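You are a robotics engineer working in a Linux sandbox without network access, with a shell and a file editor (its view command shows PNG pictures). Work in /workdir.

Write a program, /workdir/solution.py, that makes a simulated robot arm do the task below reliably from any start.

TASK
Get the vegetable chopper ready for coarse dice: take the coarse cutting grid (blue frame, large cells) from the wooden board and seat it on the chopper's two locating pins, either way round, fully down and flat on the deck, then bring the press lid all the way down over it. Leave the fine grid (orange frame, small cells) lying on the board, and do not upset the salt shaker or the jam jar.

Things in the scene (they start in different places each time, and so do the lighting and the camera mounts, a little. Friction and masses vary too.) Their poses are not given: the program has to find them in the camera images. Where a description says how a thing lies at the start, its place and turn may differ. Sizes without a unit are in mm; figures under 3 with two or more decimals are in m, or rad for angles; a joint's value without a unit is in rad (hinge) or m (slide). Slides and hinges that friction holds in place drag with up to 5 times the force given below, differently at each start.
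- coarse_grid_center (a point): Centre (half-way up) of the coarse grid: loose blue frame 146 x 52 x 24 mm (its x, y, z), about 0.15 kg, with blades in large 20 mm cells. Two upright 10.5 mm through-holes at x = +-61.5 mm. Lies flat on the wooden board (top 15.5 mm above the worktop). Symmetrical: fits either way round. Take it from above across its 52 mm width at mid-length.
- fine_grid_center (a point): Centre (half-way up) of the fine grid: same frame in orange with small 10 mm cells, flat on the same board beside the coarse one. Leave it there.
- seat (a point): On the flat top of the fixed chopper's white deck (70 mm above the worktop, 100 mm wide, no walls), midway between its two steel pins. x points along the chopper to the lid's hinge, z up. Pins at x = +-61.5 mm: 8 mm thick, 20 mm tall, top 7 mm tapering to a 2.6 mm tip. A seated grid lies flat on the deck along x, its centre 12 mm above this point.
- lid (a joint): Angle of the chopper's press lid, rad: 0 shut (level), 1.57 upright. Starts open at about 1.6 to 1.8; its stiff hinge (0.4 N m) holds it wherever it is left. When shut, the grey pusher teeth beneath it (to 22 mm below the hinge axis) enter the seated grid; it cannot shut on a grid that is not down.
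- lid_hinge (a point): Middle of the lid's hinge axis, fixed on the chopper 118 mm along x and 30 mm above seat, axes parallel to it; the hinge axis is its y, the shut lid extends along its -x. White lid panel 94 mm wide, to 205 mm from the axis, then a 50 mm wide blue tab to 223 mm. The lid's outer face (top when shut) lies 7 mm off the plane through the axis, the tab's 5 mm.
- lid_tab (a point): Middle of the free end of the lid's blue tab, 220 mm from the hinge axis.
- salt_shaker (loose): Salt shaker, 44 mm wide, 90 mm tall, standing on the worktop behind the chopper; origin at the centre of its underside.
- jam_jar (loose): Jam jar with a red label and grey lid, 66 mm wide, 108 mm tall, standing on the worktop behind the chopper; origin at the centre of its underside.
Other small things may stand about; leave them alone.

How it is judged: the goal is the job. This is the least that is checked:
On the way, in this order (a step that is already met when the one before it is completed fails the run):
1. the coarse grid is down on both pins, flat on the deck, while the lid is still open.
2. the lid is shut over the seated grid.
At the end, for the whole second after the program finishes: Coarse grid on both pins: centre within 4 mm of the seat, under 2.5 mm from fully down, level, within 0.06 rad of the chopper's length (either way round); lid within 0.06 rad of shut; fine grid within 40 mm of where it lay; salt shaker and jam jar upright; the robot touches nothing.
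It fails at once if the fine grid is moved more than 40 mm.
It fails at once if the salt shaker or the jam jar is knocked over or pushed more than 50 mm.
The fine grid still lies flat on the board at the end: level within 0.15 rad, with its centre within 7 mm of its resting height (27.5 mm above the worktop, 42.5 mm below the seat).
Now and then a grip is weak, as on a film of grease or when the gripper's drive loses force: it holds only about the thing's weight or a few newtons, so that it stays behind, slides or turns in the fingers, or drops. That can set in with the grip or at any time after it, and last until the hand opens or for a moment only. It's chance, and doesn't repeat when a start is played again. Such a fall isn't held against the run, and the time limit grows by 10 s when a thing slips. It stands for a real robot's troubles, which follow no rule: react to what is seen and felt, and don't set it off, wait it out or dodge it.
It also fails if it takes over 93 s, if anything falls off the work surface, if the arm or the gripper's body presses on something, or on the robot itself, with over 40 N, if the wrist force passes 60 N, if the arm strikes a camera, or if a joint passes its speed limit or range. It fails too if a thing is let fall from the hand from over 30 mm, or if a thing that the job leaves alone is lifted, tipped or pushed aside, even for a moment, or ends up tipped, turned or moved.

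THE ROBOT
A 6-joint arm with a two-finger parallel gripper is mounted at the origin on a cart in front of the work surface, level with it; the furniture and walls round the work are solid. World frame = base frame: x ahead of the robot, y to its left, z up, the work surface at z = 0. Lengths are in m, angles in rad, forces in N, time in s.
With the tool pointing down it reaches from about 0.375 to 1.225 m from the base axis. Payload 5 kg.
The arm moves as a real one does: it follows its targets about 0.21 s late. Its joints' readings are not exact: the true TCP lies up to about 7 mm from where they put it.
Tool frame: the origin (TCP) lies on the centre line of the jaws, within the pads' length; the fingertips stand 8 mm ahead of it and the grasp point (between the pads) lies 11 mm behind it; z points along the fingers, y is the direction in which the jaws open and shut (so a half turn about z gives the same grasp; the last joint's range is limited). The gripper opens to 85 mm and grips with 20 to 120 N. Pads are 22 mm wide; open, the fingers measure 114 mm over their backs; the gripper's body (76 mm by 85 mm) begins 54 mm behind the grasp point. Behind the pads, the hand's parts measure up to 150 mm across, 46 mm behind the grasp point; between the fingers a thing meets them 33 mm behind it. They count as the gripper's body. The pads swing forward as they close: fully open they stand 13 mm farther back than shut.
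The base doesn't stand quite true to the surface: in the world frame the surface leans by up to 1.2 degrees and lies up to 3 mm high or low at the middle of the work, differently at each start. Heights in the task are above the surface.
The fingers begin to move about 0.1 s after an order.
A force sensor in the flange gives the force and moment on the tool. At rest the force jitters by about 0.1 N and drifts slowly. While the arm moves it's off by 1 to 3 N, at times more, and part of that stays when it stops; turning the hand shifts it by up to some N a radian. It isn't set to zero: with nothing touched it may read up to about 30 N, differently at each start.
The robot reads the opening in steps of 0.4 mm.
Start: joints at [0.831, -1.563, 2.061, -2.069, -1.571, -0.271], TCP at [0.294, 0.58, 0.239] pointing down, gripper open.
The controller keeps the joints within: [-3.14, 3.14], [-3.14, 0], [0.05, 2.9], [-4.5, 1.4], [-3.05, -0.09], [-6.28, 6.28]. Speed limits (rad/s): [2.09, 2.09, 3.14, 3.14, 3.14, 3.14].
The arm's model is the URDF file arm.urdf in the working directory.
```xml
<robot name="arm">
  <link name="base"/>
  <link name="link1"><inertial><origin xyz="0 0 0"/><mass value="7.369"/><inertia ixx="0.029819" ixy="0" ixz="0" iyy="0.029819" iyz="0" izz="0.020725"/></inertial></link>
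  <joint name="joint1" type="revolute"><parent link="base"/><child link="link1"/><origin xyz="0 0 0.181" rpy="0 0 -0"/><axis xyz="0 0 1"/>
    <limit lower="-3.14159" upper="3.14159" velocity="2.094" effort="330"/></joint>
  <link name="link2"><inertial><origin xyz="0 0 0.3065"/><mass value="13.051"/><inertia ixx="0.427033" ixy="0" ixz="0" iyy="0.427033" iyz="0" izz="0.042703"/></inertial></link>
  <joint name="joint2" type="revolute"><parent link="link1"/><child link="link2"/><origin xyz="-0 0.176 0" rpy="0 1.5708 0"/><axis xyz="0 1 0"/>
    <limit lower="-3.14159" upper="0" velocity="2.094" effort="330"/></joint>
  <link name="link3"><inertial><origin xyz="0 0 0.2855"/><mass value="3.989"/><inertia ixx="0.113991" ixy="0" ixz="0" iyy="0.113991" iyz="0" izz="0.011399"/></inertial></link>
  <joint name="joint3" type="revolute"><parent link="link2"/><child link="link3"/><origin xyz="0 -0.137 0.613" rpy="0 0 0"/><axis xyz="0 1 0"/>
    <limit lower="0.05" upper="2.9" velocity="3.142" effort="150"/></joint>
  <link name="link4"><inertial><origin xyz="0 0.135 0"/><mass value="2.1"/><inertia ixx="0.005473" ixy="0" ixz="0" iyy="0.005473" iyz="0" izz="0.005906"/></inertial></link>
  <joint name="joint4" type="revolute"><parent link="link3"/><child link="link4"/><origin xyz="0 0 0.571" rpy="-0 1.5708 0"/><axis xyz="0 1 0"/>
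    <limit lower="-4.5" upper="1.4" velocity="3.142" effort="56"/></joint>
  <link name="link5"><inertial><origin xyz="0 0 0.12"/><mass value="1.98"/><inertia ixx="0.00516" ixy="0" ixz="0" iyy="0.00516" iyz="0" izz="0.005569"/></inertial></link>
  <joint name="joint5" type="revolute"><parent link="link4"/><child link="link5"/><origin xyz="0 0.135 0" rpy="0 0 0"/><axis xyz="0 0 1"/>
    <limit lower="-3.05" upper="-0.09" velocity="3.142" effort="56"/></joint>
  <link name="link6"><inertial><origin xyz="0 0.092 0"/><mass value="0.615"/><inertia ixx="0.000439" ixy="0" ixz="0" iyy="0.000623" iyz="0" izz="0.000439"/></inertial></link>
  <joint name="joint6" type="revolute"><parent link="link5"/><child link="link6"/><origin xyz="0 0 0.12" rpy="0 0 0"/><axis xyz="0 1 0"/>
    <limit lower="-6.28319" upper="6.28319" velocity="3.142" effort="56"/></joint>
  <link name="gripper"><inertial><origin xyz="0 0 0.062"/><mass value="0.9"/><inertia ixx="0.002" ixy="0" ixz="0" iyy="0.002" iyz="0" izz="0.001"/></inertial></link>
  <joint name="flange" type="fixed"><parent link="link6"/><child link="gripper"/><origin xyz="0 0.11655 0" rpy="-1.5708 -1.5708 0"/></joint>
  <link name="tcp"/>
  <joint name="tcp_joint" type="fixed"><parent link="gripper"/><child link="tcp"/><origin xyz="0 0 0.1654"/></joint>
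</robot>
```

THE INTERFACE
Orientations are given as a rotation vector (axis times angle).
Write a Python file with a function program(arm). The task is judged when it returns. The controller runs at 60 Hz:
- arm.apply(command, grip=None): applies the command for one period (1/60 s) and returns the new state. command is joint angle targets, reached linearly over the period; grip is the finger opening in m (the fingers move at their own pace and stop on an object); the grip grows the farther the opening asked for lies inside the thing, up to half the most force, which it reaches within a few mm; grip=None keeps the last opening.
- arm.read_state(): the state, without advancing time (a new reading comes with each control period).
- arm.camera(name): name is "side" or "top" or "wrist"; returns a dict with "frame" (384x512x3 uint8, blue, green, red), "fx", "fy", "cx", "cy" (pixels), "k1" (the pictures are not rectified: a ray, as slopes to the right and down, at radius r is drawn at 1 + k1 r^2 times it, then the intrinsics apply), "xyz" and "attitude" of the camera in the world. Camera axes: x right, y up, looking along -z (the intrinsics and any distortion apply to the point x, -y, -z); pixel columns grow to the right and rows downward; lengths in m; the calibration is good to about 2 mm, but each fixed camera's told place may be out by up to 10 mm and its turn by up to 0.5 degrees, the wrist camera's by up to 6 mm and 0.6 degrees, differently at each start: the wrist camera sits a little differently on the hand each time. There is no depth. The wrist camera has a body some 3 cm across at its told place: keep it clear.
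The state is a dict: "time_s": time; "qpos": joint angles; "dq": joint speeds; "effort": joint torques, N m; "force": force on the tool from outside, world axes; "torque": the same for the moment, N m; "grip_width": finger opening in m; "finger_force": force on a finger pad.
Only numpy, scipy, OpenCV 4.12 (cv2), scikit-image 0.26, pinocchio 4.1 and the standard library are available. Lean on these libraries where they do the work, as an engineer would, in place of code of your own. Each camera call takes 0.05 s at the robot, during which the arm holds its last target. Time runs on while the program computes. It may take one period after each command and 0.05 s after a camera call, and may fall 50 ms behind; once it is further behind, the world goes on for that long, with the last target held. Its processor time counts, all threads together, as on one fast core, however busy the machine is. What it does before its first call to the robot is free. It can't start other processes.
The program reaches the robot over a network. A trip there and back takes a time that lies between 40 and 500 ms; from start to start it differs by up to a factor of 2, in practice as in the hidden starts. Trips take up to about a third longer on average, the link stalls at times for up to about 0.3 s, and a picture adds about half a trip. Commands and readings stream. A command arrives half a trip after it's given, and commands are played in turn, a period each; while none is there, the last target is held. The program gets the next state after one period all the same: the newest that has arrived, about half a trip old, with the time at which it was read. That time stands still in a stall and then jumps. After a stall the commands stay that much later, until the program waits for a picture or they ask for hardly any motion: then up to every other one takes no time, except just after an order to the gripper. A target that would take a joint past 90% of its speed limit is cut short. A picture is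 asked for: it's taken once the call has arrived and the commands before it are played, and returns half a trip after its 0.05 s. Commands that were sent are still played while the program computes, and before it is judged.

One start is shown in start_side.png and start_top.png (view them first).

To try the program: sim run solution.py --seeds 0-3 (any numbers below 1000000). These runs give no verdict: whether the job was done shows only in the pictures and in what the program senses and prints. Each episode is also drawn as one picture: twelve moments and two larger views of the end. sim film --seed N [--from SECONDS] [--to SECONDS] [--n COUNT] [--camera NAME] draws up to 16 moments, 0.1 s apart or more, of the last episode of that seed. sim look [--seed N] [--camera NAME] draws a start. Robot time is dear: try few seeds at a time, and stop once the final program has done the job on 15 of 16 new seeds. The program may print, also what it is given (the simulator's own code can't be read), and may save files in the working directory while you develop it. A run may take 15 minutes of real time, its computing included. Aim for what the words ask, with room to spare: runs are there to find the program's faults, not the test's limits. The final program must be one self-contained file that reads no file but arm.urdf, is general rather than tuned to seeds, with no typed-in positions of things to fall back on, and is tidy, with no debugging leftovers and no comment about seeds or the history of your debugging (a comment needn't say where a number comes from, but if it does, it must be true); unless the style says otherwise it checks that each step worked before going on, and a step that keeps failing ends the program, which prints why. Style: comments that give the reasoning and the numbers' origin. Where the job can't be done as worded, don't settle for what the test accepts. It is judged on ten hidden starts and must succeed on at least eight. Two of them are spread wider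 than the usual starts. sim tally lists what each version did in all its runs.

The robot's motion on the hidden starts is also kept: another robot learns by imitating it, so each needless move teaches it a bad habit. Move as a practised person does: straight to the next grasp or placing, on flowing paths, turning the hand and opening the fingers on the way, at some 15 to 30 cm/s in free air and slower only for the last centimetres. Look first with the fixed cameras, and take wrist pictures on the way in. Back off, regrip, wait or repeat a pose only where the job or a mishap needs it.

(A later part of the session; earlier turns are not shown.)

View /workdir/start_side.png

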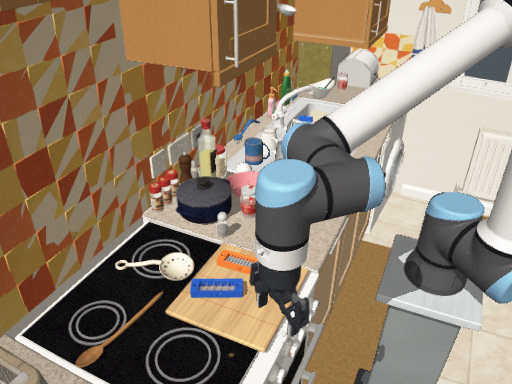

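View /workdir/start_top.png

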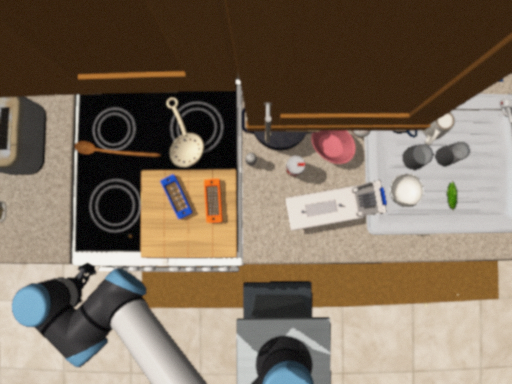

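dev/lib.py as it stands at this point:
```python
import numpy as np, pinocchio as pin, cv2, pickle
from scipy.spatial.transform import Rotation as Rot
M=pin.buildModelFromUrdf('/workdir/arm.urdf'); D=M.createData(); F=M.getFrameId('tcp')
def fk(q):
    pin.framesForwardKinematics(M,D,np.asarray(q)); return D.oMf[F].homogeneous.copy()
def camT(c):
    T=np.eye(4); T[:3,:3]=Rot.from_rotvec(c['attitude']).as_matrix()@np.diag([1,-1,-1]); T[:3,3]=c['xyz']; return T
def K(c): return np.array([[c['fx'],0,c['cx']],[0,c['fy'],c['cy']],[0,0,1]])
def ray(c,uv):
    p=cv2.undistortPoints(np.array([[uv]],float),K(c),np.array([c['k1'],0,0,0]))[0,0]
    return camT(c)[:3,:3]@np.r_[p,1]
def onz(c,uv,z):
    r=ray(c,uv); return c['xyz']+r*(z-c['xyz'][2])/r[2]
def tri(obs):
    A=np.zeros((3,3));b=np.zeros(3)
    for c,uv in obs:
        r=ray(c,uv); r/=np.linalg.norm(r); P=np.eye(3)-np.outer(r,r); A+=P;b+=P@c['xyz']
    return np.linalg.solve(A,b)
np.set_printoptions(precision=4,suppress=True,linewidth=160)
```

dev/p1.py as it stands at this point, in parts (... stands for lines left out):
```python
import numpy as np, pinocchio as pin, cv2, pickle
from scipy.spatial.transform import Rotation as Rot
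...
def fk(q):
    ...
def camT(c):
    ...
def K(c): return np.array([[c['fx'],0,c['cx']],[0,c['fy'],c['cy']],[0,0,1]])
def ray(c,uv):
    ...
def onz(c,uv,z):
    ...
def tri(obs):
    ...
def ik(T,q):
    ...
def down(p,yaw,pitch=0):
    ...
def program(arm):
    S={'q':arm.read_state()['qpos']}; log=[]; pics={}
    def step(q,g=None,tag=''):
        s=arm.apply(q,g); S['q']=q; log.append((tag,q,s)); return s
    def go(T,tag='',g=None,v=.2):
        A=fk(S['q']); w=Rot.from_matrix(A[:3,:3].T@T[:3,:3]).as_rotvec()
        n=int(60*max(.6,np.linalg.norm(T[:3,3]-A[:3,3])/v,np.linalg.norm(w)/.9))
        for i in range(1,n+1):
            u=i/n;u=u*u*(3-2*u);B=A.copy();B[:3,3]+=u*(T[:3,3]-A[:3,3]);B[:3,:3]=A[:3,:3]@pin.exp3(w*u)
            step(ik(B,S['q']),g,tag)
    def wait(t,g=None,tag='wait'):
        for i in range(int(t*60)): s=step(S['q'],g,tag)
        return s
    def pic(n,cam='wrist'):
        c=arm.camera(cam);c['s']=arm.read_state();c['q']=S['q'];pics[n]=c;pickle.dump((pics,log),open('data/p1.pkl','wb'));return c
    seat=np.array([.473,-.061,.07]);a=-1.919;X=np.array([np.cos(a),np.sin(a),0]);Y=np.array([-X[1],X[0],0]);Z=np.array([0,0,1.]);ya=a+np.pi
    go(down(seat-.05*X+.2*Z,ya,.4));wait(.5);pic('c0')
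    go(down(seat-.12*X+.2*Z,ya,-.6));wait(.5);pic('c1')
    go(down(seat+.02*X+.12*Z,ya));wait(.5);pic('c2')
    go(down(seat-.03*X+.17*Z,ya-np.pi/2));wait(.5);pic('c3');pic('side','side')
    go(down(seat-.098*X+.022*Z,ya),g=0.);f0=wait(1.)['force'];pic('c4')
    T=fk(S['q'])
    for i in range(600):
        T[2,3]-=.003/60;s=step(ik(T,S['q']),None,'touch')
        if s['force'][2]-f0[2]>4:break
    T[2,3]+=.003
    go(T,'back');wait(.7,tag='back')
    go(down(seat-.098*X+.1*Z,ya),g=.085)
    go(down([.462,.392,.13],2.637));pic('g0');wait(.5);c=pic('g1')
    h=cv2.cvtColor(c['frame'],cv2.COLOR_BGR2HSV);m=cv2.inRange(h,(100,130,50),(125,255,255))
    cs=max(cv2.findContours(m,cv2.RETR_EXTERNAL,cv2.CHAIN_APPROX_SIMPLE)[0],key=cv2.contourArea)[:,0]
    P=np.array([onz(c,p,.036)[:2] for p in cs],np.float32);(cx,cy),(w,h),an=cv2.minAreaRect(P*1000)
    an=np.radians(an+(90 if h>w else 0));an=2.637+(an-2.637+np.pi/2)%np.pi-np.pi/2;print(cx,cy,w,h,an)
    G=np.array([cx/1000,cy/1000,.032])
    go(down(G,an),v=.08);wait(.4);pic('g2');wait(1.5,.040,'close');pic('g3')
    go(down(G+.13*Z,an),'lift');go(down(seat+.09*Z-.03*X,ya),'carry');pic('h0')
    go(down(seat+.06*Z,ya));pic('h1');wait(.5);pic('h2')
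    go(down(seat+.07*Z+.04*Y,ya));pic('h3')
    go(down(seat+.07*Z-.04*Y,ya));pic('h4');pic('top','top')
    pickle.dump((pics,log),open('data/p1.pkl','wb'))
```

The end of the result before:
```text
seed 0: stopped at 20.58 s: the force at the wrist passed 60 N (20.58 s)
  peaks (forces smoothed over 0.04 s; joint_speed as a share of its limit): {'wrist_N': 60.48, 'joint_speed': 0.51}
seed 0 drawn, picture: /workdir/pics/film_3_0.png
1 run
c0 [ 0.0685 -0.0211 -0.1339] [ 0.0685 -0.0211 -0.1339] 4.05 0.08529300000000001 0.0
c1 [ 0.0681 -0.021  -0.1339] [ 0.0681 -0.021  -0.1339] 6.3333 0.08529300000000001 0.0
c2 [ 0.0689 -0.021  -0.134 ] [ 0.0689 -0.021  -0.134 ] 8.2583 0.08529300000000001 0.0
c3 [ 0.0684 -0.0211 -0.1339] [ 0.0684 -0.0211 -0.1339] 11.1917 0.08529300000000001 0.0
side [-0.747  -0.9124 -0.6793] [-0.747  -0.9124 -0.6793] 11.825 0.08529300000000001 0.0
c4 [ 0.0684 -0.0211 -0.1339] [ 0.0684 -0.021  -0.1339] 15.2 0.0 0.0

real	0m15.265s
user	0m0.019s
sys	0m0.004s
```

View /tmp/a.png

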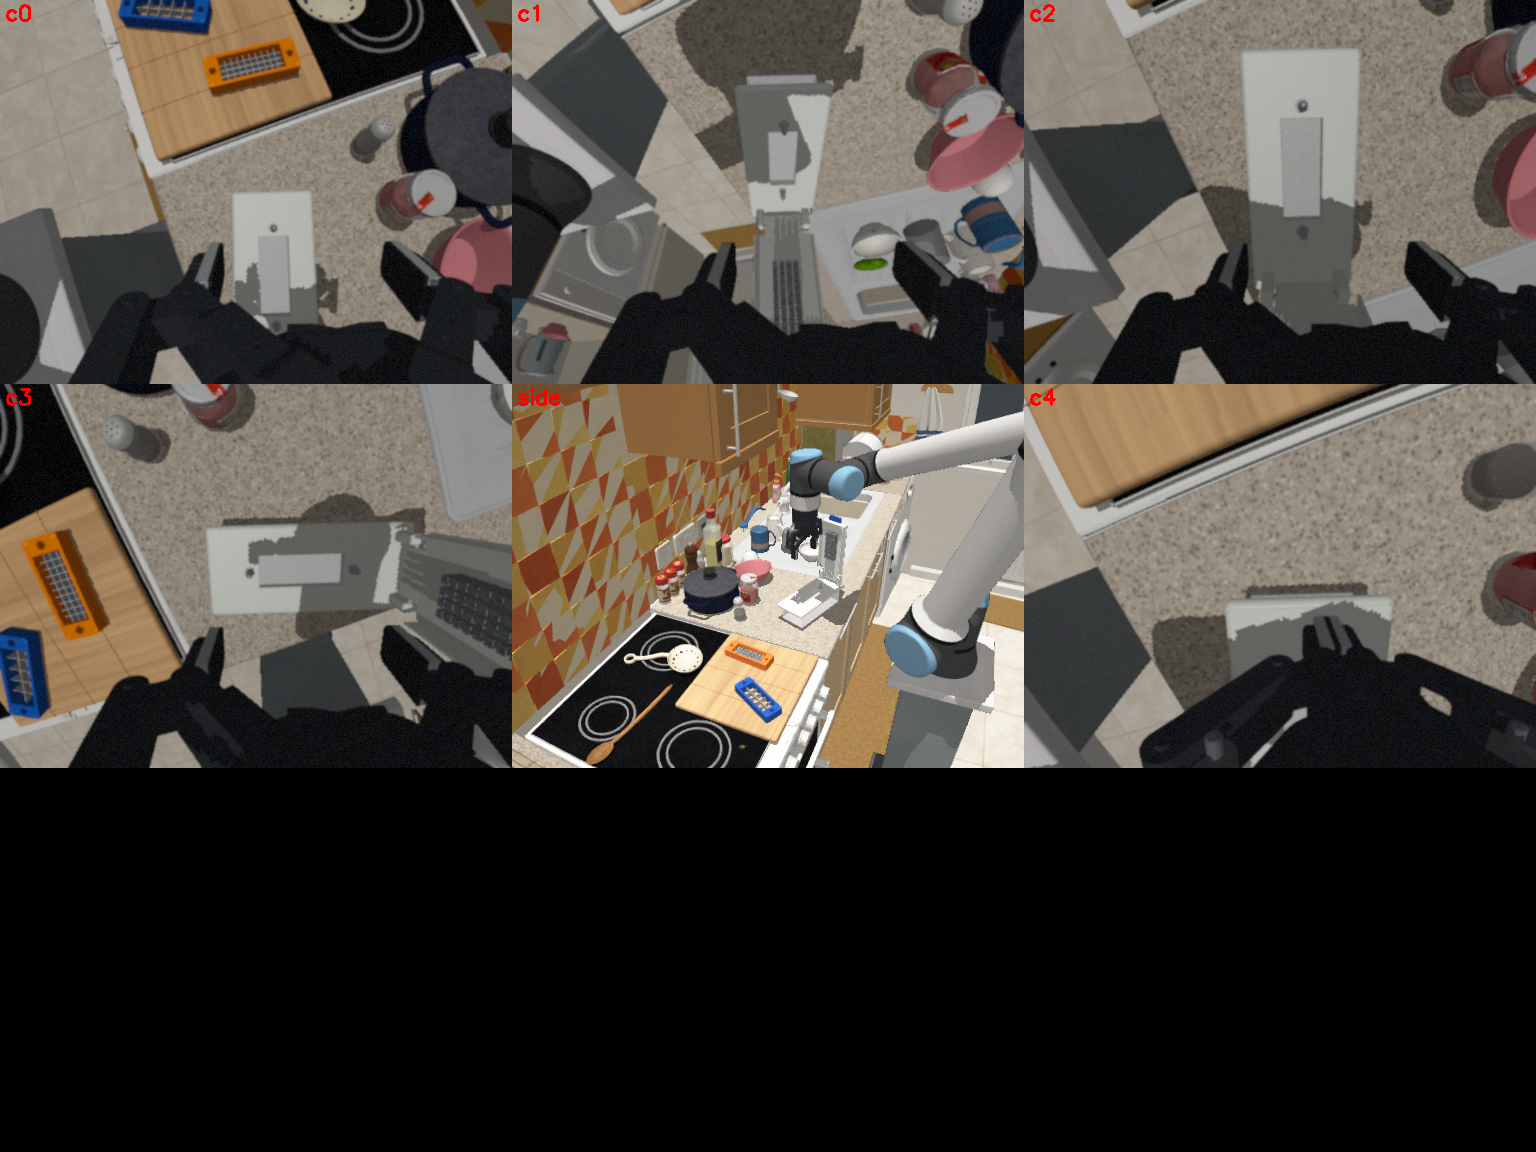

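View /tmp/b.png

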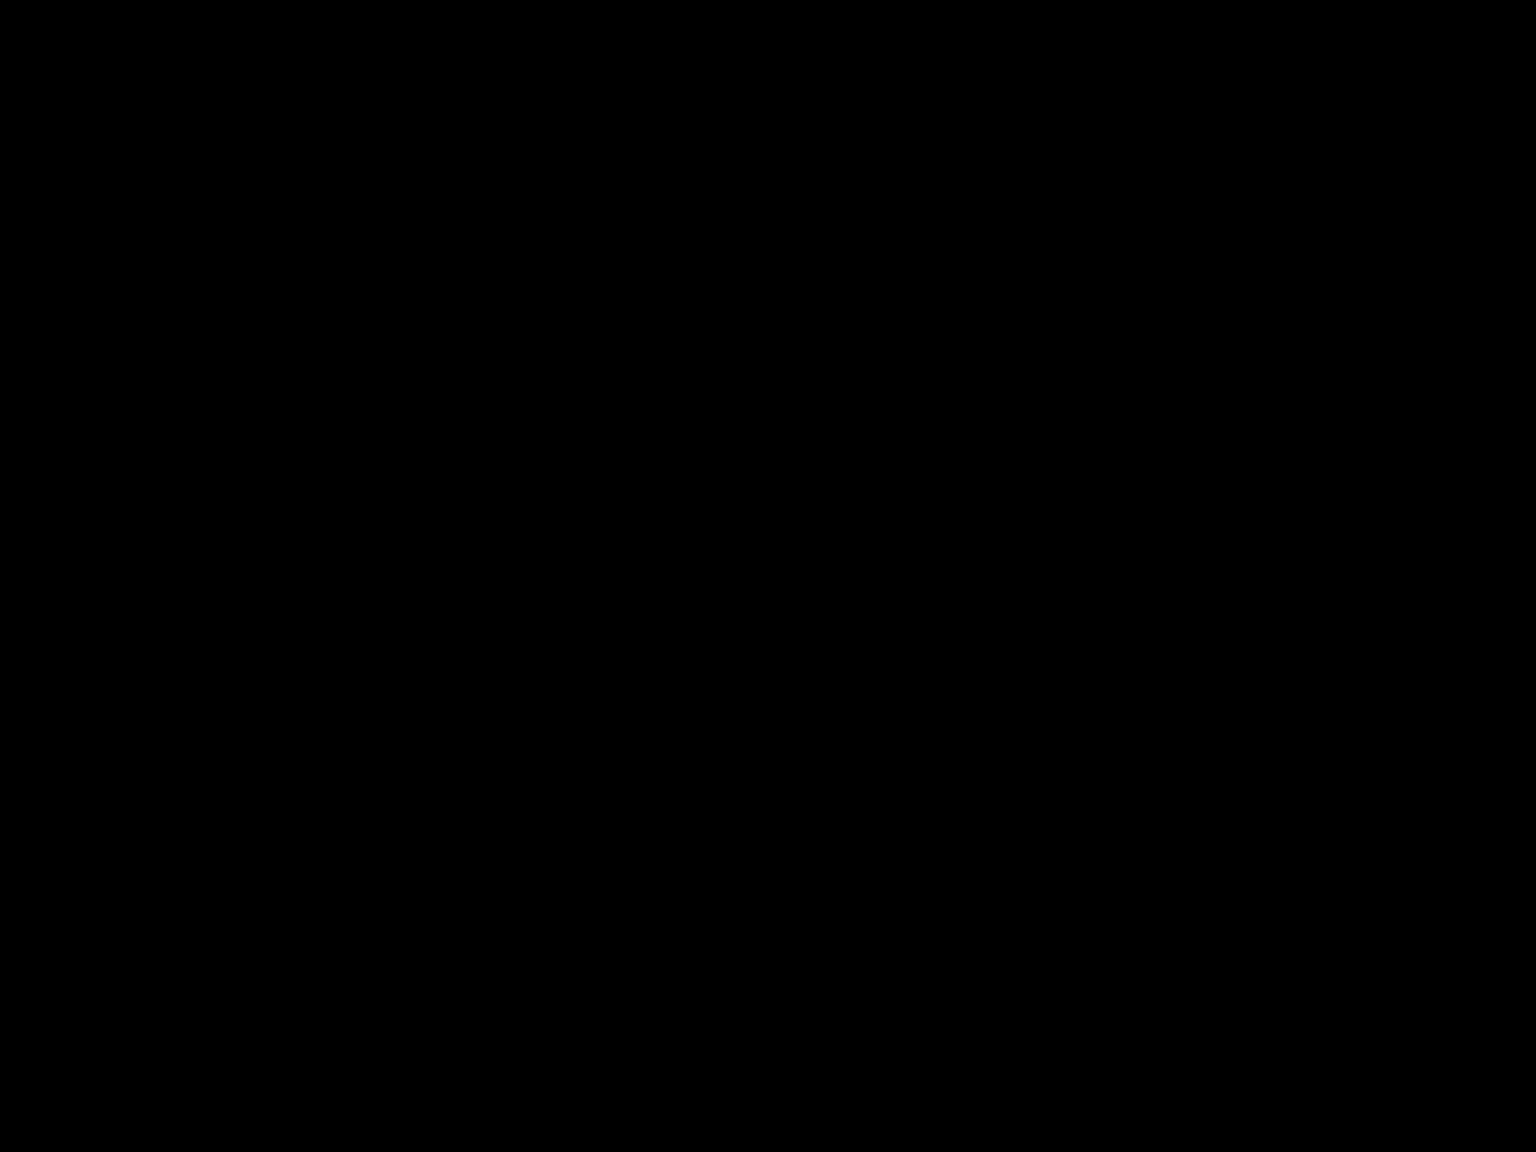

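```bash
cd /workdir; python3 - <<'E'
s=open('dev/p1.py').read()
a=s.index("    go(down(seat-.05*X+.2*Z"); b=s.index("    go(down([.462")
s=(s[:a]+s[b:]).replace('p1.pkl','p2.pkl').replace("pic('h4');","pic('h4');go(down(seat+.055*Z+.015*X,ya));pic('h5');")
open('dev/p2.py','w').write(s)
E
time sim run dev/p2.py --seeds 0; cd dev; python3 -c "
from lib import *
p,l=pickle.load(open('../data/p2.pkl','rb'))
im=[]
for k,c in p.items():
    f=c['frame'].copy();cv2.putText(f,k,(5,20),0,.7,(0,0,255),2);im.append(f)
    print(k,(np.linalg.inv(fk(c['s']['qpos']))@camT(c))[:3,3],(np.linalg.inv(fk(c['q']))@camT(c))[:3,3],c['s']['time_s'],c['s']['grip_width'],c['s']['finger_force'])
while len(im)<12: im.append(im[0]*0)
cv2.imwrite(f'/tmp/a.png',np.vstack([np.hstack(im[i:i+3]) for i in range(0,12,3)]))
for t,q,s in l[::8][:110]: print(t,s['time_s'],fk(q)[:3,3],fk(s['qpos'])[:3,3],s['force'].round(1),s['torque'].round(2),round(s['grip_width'],4),round(s['finger_force'],1))
"
```

View /tmp/a.png

```text
seed 0: ran (19.63 s)
  peaks (forces smoothed over 0.04 s; joint_speed as a share of its limit): {'wrist_N': 12.34, 'joint_speed': 0.54}
  printed:
    456.8581237792969 393.3236999511719 53.61144256591797 150.5697021484375 2.66865985193998
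seed 0 drawn, picture: /workdir/pics/film_4_0.png
1 run
g0 [ 0.0798 -0.0128 -0.1386] [ 0.0816 -0.0113 -0.1393] 2.175 0.08529300000000001 0.0
g1 [ 0.0684 -0.021  -0.1339] [ 0.0684 -0.021  -0.1339] 3.3333 0.08529300000000001 0.0
g2 [ 0.0684 -0.021  -0.1342] [ 0.0684 -0.021  -0.1343] 5.5583 0.08529300000000001 0.0
g3 [ 0.0684 -0.021  -0.1339] [ 0.0682 -0.0208 -0.1343] 7.7417 0.050544000000000006 64.99584674835205
h0 [ 0.0789 -0.0285 -0.134 ] [ 0.0803 -0.0296 -0.1339] 11.2 0.050544000000000006 64.06858205795288
h1 [ 0.0751 -0.0209 -0.1406] [ 0.0759 -0.021  -0.1413] 12.5167 0.050544000000000006 64.06886100769043
h2 [ 0.0684 -0.021  -0.1339] [ 0.0684 -0.0211 -0.1338] 13.625 0.050544000000000006 64.06846761703491
h3 [ 0.0684 -0.0296 -0.1318] [ 0.0684 -0.0314 -0.1313] 14.8833 0.050544000000000006 64.06859278678894
h4 [ 0.0683 -0.0035 -0.1342] [ 0.0683 -0.001  -0.1342] 16.175 0.050544000000000006 64.06763434410095
h5 [ 0.0721 -0.0308 -0.1377] [ 0.0727 -0.0324 -0.1382] 17.4667 0.050544000000000006 64.06892538070679
top [ 0.1543 -0.016  -1.3891] [ 0.1543 -0.0158 -1.389 ] 18.1417 0.050544000000000006 64.06897902488708
 0.0 [0.2937 0.5798 0.2393] [0.2937 0.5799 0.2393] [  5.4  10.3 -17.3] [ 0.24 -0.3  -0.11] 0.0853 0.0
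 0.0 [0.2974 0.5757 0.2369] [0.2937 0.5799 0.2393] [  5.4  10.3 -17.3] [ 0.24 -0.3  -0.11] 0.0853 0.0
 0.0917 [0.3062 0.5659 0.2312] [0.2937 0.5799 0.2394] [  5.3  10.2 -17.1] [ 0.24 -0.3  -0.11] 0.0853 0.0
 0.2167 [0.3191 0.5515 0.2228] [0.2937 0.5799 0.2394] [  5.3  10.4 -17.3] [ 0.23 -0.3  -0.11] 0.0853 0.0
 0.3333 [0.3351 0.5336 0.2124] [0.2938 0.5798 0.2393] [  5.   10.5 -17.2] [ 0.26 -0.28 -0.11] 0.0853 0.0
 0.475 [0.3534 0.5132 0.2005] [0.2959 0.5775 0.238 ] [  5.1  10.7 -17.5] [ 0.31 -0.25 -0.11] 0.0853 0.0
 0.6083 [0.3729 0.4914 0.1879] [0.3013 0.5715 0.2345] [  4.2  10.9 -16.9] [ 0.28 -0.25 -0.11] 0.0853 0.0
 0.7583 [0.3926 0.4694 0.1751] [0.3111 0.5607 0.2282] [  2.5  10.3 -16.4] [ 0.32 -0.22 -0.1 ] 0.0853 0.0
 0.8667 [0.4116 0.4482 0.1627] [0.3215 0.5492 0.2215] [  2.9  10.5 -17.6] [ 0.33 -0.22 -0.11] 0.0853 0.0
 1.025 [0.4289 0.4289 0.1515] [0.3405 0.5283 0.2091] [  3.6  11.3 -17.3] [ 0.34 -0.22 -0.11] 0.0853 0.0
 1.1583 [0.4435 0.4126 0.142 ] [0.3589 0.508  0.1973] [  1.5  10.3 -17.2] [ 0.32 -0.19 -0.09] 0.0853 0.0
 1.2667 [0.4545 0.4004 0.1349] [0.3745 0.4907 0.1871] [  0.1   9.9 -17.4] [ 0.33 -0.17 -0.09] 0.0853 0.0
 1.4 [0.4608 0.3933 0.1308] [0.3938 0.4691 0.1746] [ -0.4  10.1 -17.8] [ 0.33 -0.16 -0.09] 0.0853 0.0
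wait 2.2333 [0.462 0.392 0.13 ] [0.4613 0.3928 0.1304] [ -2.7   5.7 -17.4] [ 0.3  -0.04 -0.06] 0.0853 0.0
wait 2.3667 [0.462 0.392 0.13 ] [0.4618 0.3922 0.1301] [ -2.8   5.5 -17.7] [ 0.3  -0.04 -0.06] 0.0853 0.0
wait 2.4917 [0.462 0.392 0.13 ] [0.462  0.3921 0.13  ] [ -2.7   5.3 -17.7] [ 0.31 -0.03 -0.05] 0.0853 0.0
wait 2.625 [0.462 0.392 0.13 ] [0.462 0.392 0.13 ] [ -2.5   5.3 -17.5] [ 0.32 -0.04 -0.05] 0.0853 0.0
 3.4167 [0.4619 0.392  0.1287] [0.462 0.392 0.13 ] [ -2.4   5.4 -17.6] [ 0.3  -0.03 -0.06] 0.0853 0.0
 3.5417 [0.4616 0.3921 0.1218] [0.462 0.392 0.13 ] [ -2.5   5.4 -17.5] [ 0.31 -0.03 -0.06] 0.0853 0.0
 3.6917 [0.461  0.3923 0.1103] [0.462 0.392 0.13 ] [ -2.5   5.4 -17.6] [ 0.31 -0.03 -0.06] 0.0853 0.0
 3.8167 [0.4602 0.3925 0.0959] [0.462 0.392 0.13 ] [ -2.4   5.5 -17.4] [ 0.3  -0.04 -0.05] 0.0853 0.0
 3.95 [0.4594 0.3927 0.08  ] [0.462  0.3921 0.1291] [ -2.6   5.6 -17.1] [ 0.3  -0.03 -0.06] 0.0853 0.0
 4.05 [0.4585 0.3929 0.0642] [0.4619 0.3921 0.1262] [ -2.4   5.4 -17. ] [ 0.31 -0.04 -0.06] 0.0853 0.0
 4.2167 [0.4578 0.3931 0.05  ] [0.4614 0.3923 0.1159] [ -2.    4.9 -16.5] [ 0.3  -0.04 -0.05] 0.0853 0.0
 4.3583 [0.4572 0.3932 0.0391] [0.4607 0.3925 0.1026] [ -2.5   5.2 -17.5] [ 0.29 -0.04 -0.05] 0.0853 0.0
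 4.475 [0.4569 0.3933 0.0329] [0.4601 0.3926 0.0897] [ -2.2   5.8 -17.5] [ 0.3  -0.04 -0.05] 0.0853 0.0
wait 4.6167 [0.4569 0.3933 0.032 ] [0.4592 0.3928 0.0734] [ -2.6   4.9 -17.4] [ 0.31 -0.02 -0.05] 0.0853 0.0
wait 4.725 [0.4569 0.3933 0.032 ] [0.4586 0.393  0.0617] [ -2.3   5.2 -17.6] [ 0.31 -0.03 -0.05] 0.0853 0.0
wait 4.8833 [0.4569 0.3933 0.032 ] [0.4578 0.3931 0.0476] [ -2.3   4.9 -17.1] [ 0.31 -0.03 -0.05] 0.0853 0.0
close 5.625 [0.4569 0.3933 0.032 ] [0.4568 0.3933 0.032 ] [ -2.5   5.2 -17.1] [ 0.31 -0.04 -0.05] 0.0853 0.0
close 5.7417 [0.4569 0.3933 0.032 ] [0.4569 0.3933 0.032 ] [ -2.3   5.1 -17.2] [ 0.3  -0.03 -0.05] 0.0853 0.0
close 5.9083 [0.4569 0.3933 0.032 ] [0.4569 0.3933 0.032 ] [ -2.5   5.2 -17.3] [ 0.29 -0.03 -0.06] 0.0853 0.0
close 6.0417 [0.4569 0.3933 0.032 ] [0.4569 0.3933 0.032 ] [ -2.4   5.  -17.2] [ 0.3  -0.03 -0.05] 0.0853 0.0
close 6.175 [0.4569 0.3933 0.032 ] [0.4569 0.3933 0.032 ] [ -2.4   5.1 -17.2] [ 0.29 -0.03 -0.05] 0.0765 0.0
close 6.3167 [0.4569 0.3933 0.032 ] [0.4569 0.3933 0.032 ] [ -4.3   4.  -13. ] [-0.36  0.52 -0.07] 0.0565 2.0
close 6.4333 [0.4569 0.3933 0.032 ] [0.4573 0.3935 0.0324] [ -2.6   5.3 -11.2] [ 0.36  0.06 -0.04] 0.0505 65.0
close 6.575 [0.4569 0.3933 0.032 ] [0.4572 0.3935 0.0324] [ -2.8   5.3 -10.9] [ 0.35  0.1  -0.04] 0.0505 65.0
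close 6.7 [0.4569 0.3933 0.032 ] [0.4573 0.3935 0.0324] [ -2.7   5.4 -10.9] [ 0.36  0.09 -0.04] 0.0505 65.0
close 6.8167 [0.4569 0.3933 0.032 ] [0.4573 0.3935 0.0324] [ -2.6   5.4 -11. ] [ 0.36  0.1  -0.03] 0.0505 65.0
close 6.9667 [0.4569 0.3933 0.032 ] [0.4573 0.3935 0.0324] [ -2.9   5.3 -10.9] [ 0.36  0.09 -0.04] 0.0505 65.0
lift 7.775 [0.4569 0.3933 0.033 ] [0.4573 0.3935 0.0324] [ -2.7   5.4 -10.9] [ 0.36  0.09 -0.04] 0.0505 65.0
lift 7.8917 [0.4569 0.3933 0.0543] [0.4573 0.3935 0.0324] [ -2.6   5.3 -10.9] [ 0.36  0.09 -0.04] 0.0505 65.0
lift 8.0333 [0.4569 0.3933 0.0919] [0.4572 0.3935 0.0324] [ -2.8   5.3 -10.9] [ 0.36  0.09 -0.04] 0.0505 65.0
lift 8.1417 [0.4569 0.3933 0.1313] [0.4573 0.3935 0.0324] [ -2.7   5.4 -10.7] [ 0.36  0.09 -0.05] 0.0505 65.0
lift 8.2583 [0.4569 0.3933 0.158 ] [0.4571 0.3934 0.0325] [ -1.9   5.1 -19.2] [ 0.33 -0.06 -0.05] 0.0505 64.1
carry 8.4167 [0.4569 0.3921 0.162 ] [0.4565 0.3931 0.042 ] [ -2.8   4.9 -20.6] [ 0.3  -0.03 -0.06] 0.0505 64.1
carry 8.5583 [0.4575 0.3828 0.162 ] [0.4569 0.3933 0.0681] [ -2.5   4.6 -20.3] [ 0.31 -0.03 -0.05] 0.0505 64.1
carry 8.7083 [0.4586 0.3654 0.1619] [0.4576 0.3936 0.1069] [ -2.3   4.2 -18.2] [ 0.31 -0.05 -0.05] 0.0505 64.1
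carry 8.8417 [0.4601 0.3411 0.1618] [0.4578 0.3938 0.1382] [ -2.8   5.3 -18. ] [ 0.31 -0.04 -0.05] 0.0505 64.1
carry 8.975 [0.4619 0.3112 0.1616] [0.4575 0.3928 0.1544] [ -2.4   4.9 -17.8] [ 0.37 -0.04 -0.05] 0.0505 64.1
carry 9.1 [0.4641 0.2769 0.1615] [0.4574 0.3876 0.1595] [ -2.8   6.1 -19. ] [ 0.41 -0.03 -0.05] 0.0505 64.1
carry 9.2083 [0.4664 0.2395 0.1613] [0.4579 0.3783 0.161 ] [ -3.1   5.7 -19.6] [ 0.43 -0.04 -0.06] 0.0505 64.1
carry 9.375 [0.4688 0.2002 0.1611] [0.4595 0.3546 0.1616] [ -2.4   6.6 -18.8] [ 0.41 -0.06 -0.06] 0.0505 64.1
carry 9.45 [0.4713 0.1603 0.1609] [0.4605 0.3407 0.1617] [ -2.    7.  -18.5] [ 0.4  -0.07 -0.06] 0.0505 64.1
carry 9.6083 [0.4737 0.121  0.1607] [0.4629 0.3056 0.1616] [ -0.5   7.1 -17.7] [ 0.39 -0.08 -0.07] 0.0505 64.1
carry 9.7583 [0.476  0.0836 0.1605] [0.4655 0.2671 0.1615] [ -0.6   6.7 -18.9] [ 0.15 -0.15 -0.08] 0.0505 64.1
carry 9.9 [0.4782 0.0494 0.1604] [0.4677 0.2314 0.1613] [ -1.7   9.6 -19.6] [ 0.41 -0.14 -0.09] 0.0505 64.1
carry 10.0083 [0.48   0.0195 0.1602] [0.4697 0.2016 0.1612] [ -1.2  10.2 -20.3] [ 0.38 -0.14 -0.09] 0.0505 64.1
carry 10.1667 [ 0.4815 -0.0048  0.1601] [0.4726 0.1558 0.1609] [ -0.1  10.8 -19.6] [ 0.33 -0.2  -0.09] 0.0505 64.1
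carry 10.275 [ 0.4826 -0.0223  0.16  ] [0.4746 0.1246 0.1607] [  0.1   9.2 -19. ] [ 0.3  -0.21 -0.09] 0.0505 64.1
carry 10.425 [ 0.4832 -0.0316  0.16  ] [0.4771 0.0832 0.1605] [  2.3  10.2 -18.9] [ 0.29 -0.24 -0.11] 0.0505 64.1
 11.2667 [ 0.4829 -0.0338  0.159 ] [ 0.4831 -0.0319  0.1599] [  4.1  10.6 -19.1] [ 0.25 -0.29 -0.11] 0.0505 64.1
 11.4167 [ 0.4806 -0.0401  0.1522] [ 0.4831 -0.0325  0.1599] [  4.2  10.4 -19.3] [ 0.27 -0.29 -0.11] 0.0505 64.1
 11.5583 [ 0.4773 -0.0492  0.1425] [ 0.4831 -0.0327  0.1599] [  4.3  10.7 -19.1] [ 0.28 -0.29 -0.1 ] 0.0505 64.1
 11.6833 [ 0.4743 -0.0574  0.1338] [ 0.4831 -0.0328  0.1599] [  4.5  10.9 -19. ] [ 0.29 -0.3  -0.11] 0.0505 64.1
 11.825 [ 0.473 -0.061  0.13 ] [ 0.4827 -0.0341  0.1585] [  4.5  10.8 -18.5] [ 0.31 -0.32 -0.11] 0.0505 64.1
wait 12.6083 [ 0.473 -0.061  0.13 ] [ 0.473  -0.0606  0.1302] [  4.7  10.7 -18.9] [ 0.27 -0.31 -0.11] 0.0505 64.1
wait 12.7833 [ 0.473 -0.061  0.13 ] [ 0.4729 -0.0609  0.1299] [  4.6  10.8 -18.8] [ 0.28 -0.3  -0.11] 0.0505 64.1
wait 12.9083 [ 0.473 -0.061  0.13 ] [ 0.4729 -0.0609  0.1299] [  4.7  10.7 -19. ] [ 0.28 -0.3  -0.11] 0.0505 64.1
 13.6583 [ 0.4733 -0.0611  0.1301] [ 0.4729 -0.0609  0.1299] [  4.9  10.7 -18.9] [ 0.28 -0.31 -0.11] 0.0505 64.1
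 13.8167 [ 0.4801 -0.0636  0.1319] [ 0.4729 -0.0609  0.1298] [  4.9  10.7 -18.9] [ 0.27 -0.3  -0.1 ] 0.0505 64.1
 13.9333 [ 0.4918 -0.0678  0.135 ] [ 0.4729 -0.061   0.1299] [  4.8  10.9 -18.8] [ 0.27 -0.31 -0.11] 0.0505 64.1
 14.075 [ 0.5035 -0.0721  0.1381] [ 0.4729 -0.0609  0.1299] [  4.8  10.7 -19. ] [ 0.27 -0.3  -0.12] 0.0505 64.1
 14.2083 [ 0.5103 -0.0745  0.1399] [ 0.4734 -0.061   0.13  ] [  4.3  10.8 -18.9] [ 0.3  -0.24 -0.11] 0.0505 64.1
 15.025 [ 0.505  -0.0726  0.14  ] [ 0.5101 -0.0744  0.1398] [  4.3  10.5 -19.1] [ 0.27 -0.3  -0.11] 0.0505 64.1
 15.15 [ 0.4853 -0.0655  0.14  ] [ 0.5103 -0.0745  0.1398] [  3.9  10.6 -19.1] [ 0.27 -0.29 -0.11] 0.0505 64.1
 15.2667 [ 0.4607 -0.0565  0.14  ] [ 0.5104 -0.0746  0.1399] [  4.2  10.4 -19. ] [ 0.27 -0.28 -0.11] 0.0505 64.1
 15.4167 [ 0.441  -0.0494  0.14  ] [ 0.5104 -0.0746  0.1399] [  4.2  10.2 -19. ] [ 0.24 -0.35 -0.1 ] 0.0505 64.1
 16.2083 [ 0.4357 -0.0476  0.1399] [ 0.4371 -0.048   0.1399] [  4.4  10.3 -19.3] [ 0.28 -0.25 -0.11] 0.0505 64.1
 16.3417 [ 0.4415 -0.0526  0.1372] [ 0.4358 -0.0475  0.1399] [  4.5  10.3 -19. ] [ 0.27 -0.27 -0.11] 0.0505 64.1
 16.4 [ 0.4516 -0.0612  0.1325] [ 0.4356 -0.0474  0.1399] [  4.2  10.3 -19. ] [ 0.27 -0.29 -0.11] 0.0505 64.1
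 16.5833 [ 0.4618 -0.0699  0.1278] [ 0.4353 -0.0473  0.1399] [  4.6  10.5 -19. ] [ 0.27 -0.3  -0.11] 0.0505 64.1
 16.7083 [ 0.4676 -0.0749  0.1251] [ 0.4354 -0.0474  0.1399] [  4.7  10.7 -19. ] [ 0.27 -0.3  -0.11] 0.0505 64.1

real	0m19.487s
user	0m0.023s
sys	0m0.004s
```

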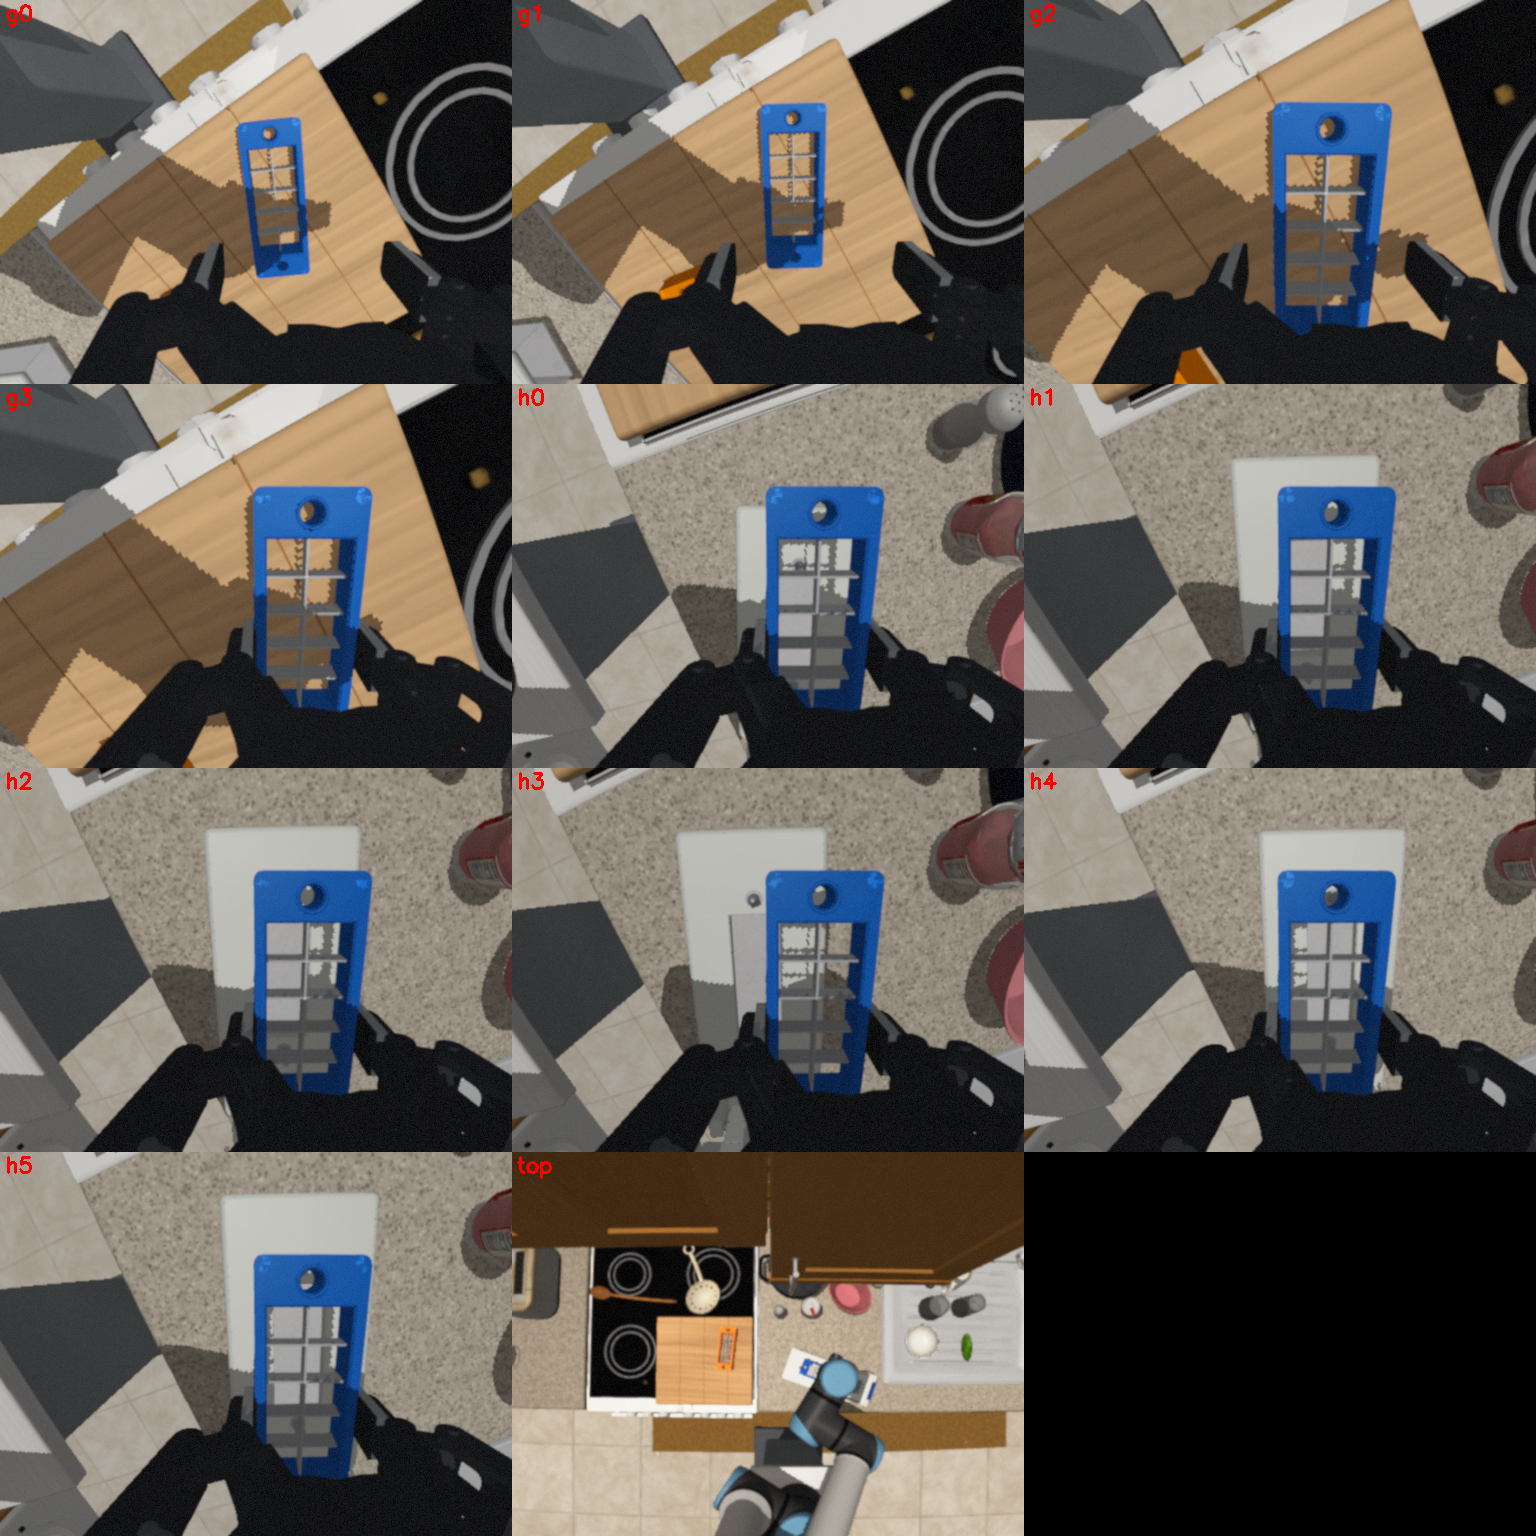

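```bash
cd /workdir/dev; python3 -c "
from lib import *
p,l=pickle.load(open('../data/p2.pkl','rb'));p1,_=pickle.load(open('../data/p1.pkl','rb'))
z=lambda f,x,y:cv2.resize(f['frame'][y:y+190,x:x+200],None,fx=4,fy=4,interpolation=cv2.INTER_CUBIC)
cv2.imwrite('/tmp/a.png',np.vstack([np.hstack([z(p['h2'],190,45),z(p1['c2'],180,35)]),np.hstack([z(p1['c4'],185,150),z(p1['c1'],175,60)])]))
"; cd ..; (for s in $(seq 8 39); do sim look --seed $s --camera top; done > /tmp/looks.txt); tail -1 /tmp/looks.txt; python3 -c "
import cv2,numpy as np
im=[cv2.imread(f'pics/look_{i}.png')[100:290,110:460] for i in range(21,53)]
cv2.imwrite('/tmp/b.png',np.vstack([np.hstack(im[i:i+4]) for i in range(0,32,4)]))"
```

View /tmp/a.png

View /tmp/b.png

```text
picture: /workdir/pics/look_52.png
```

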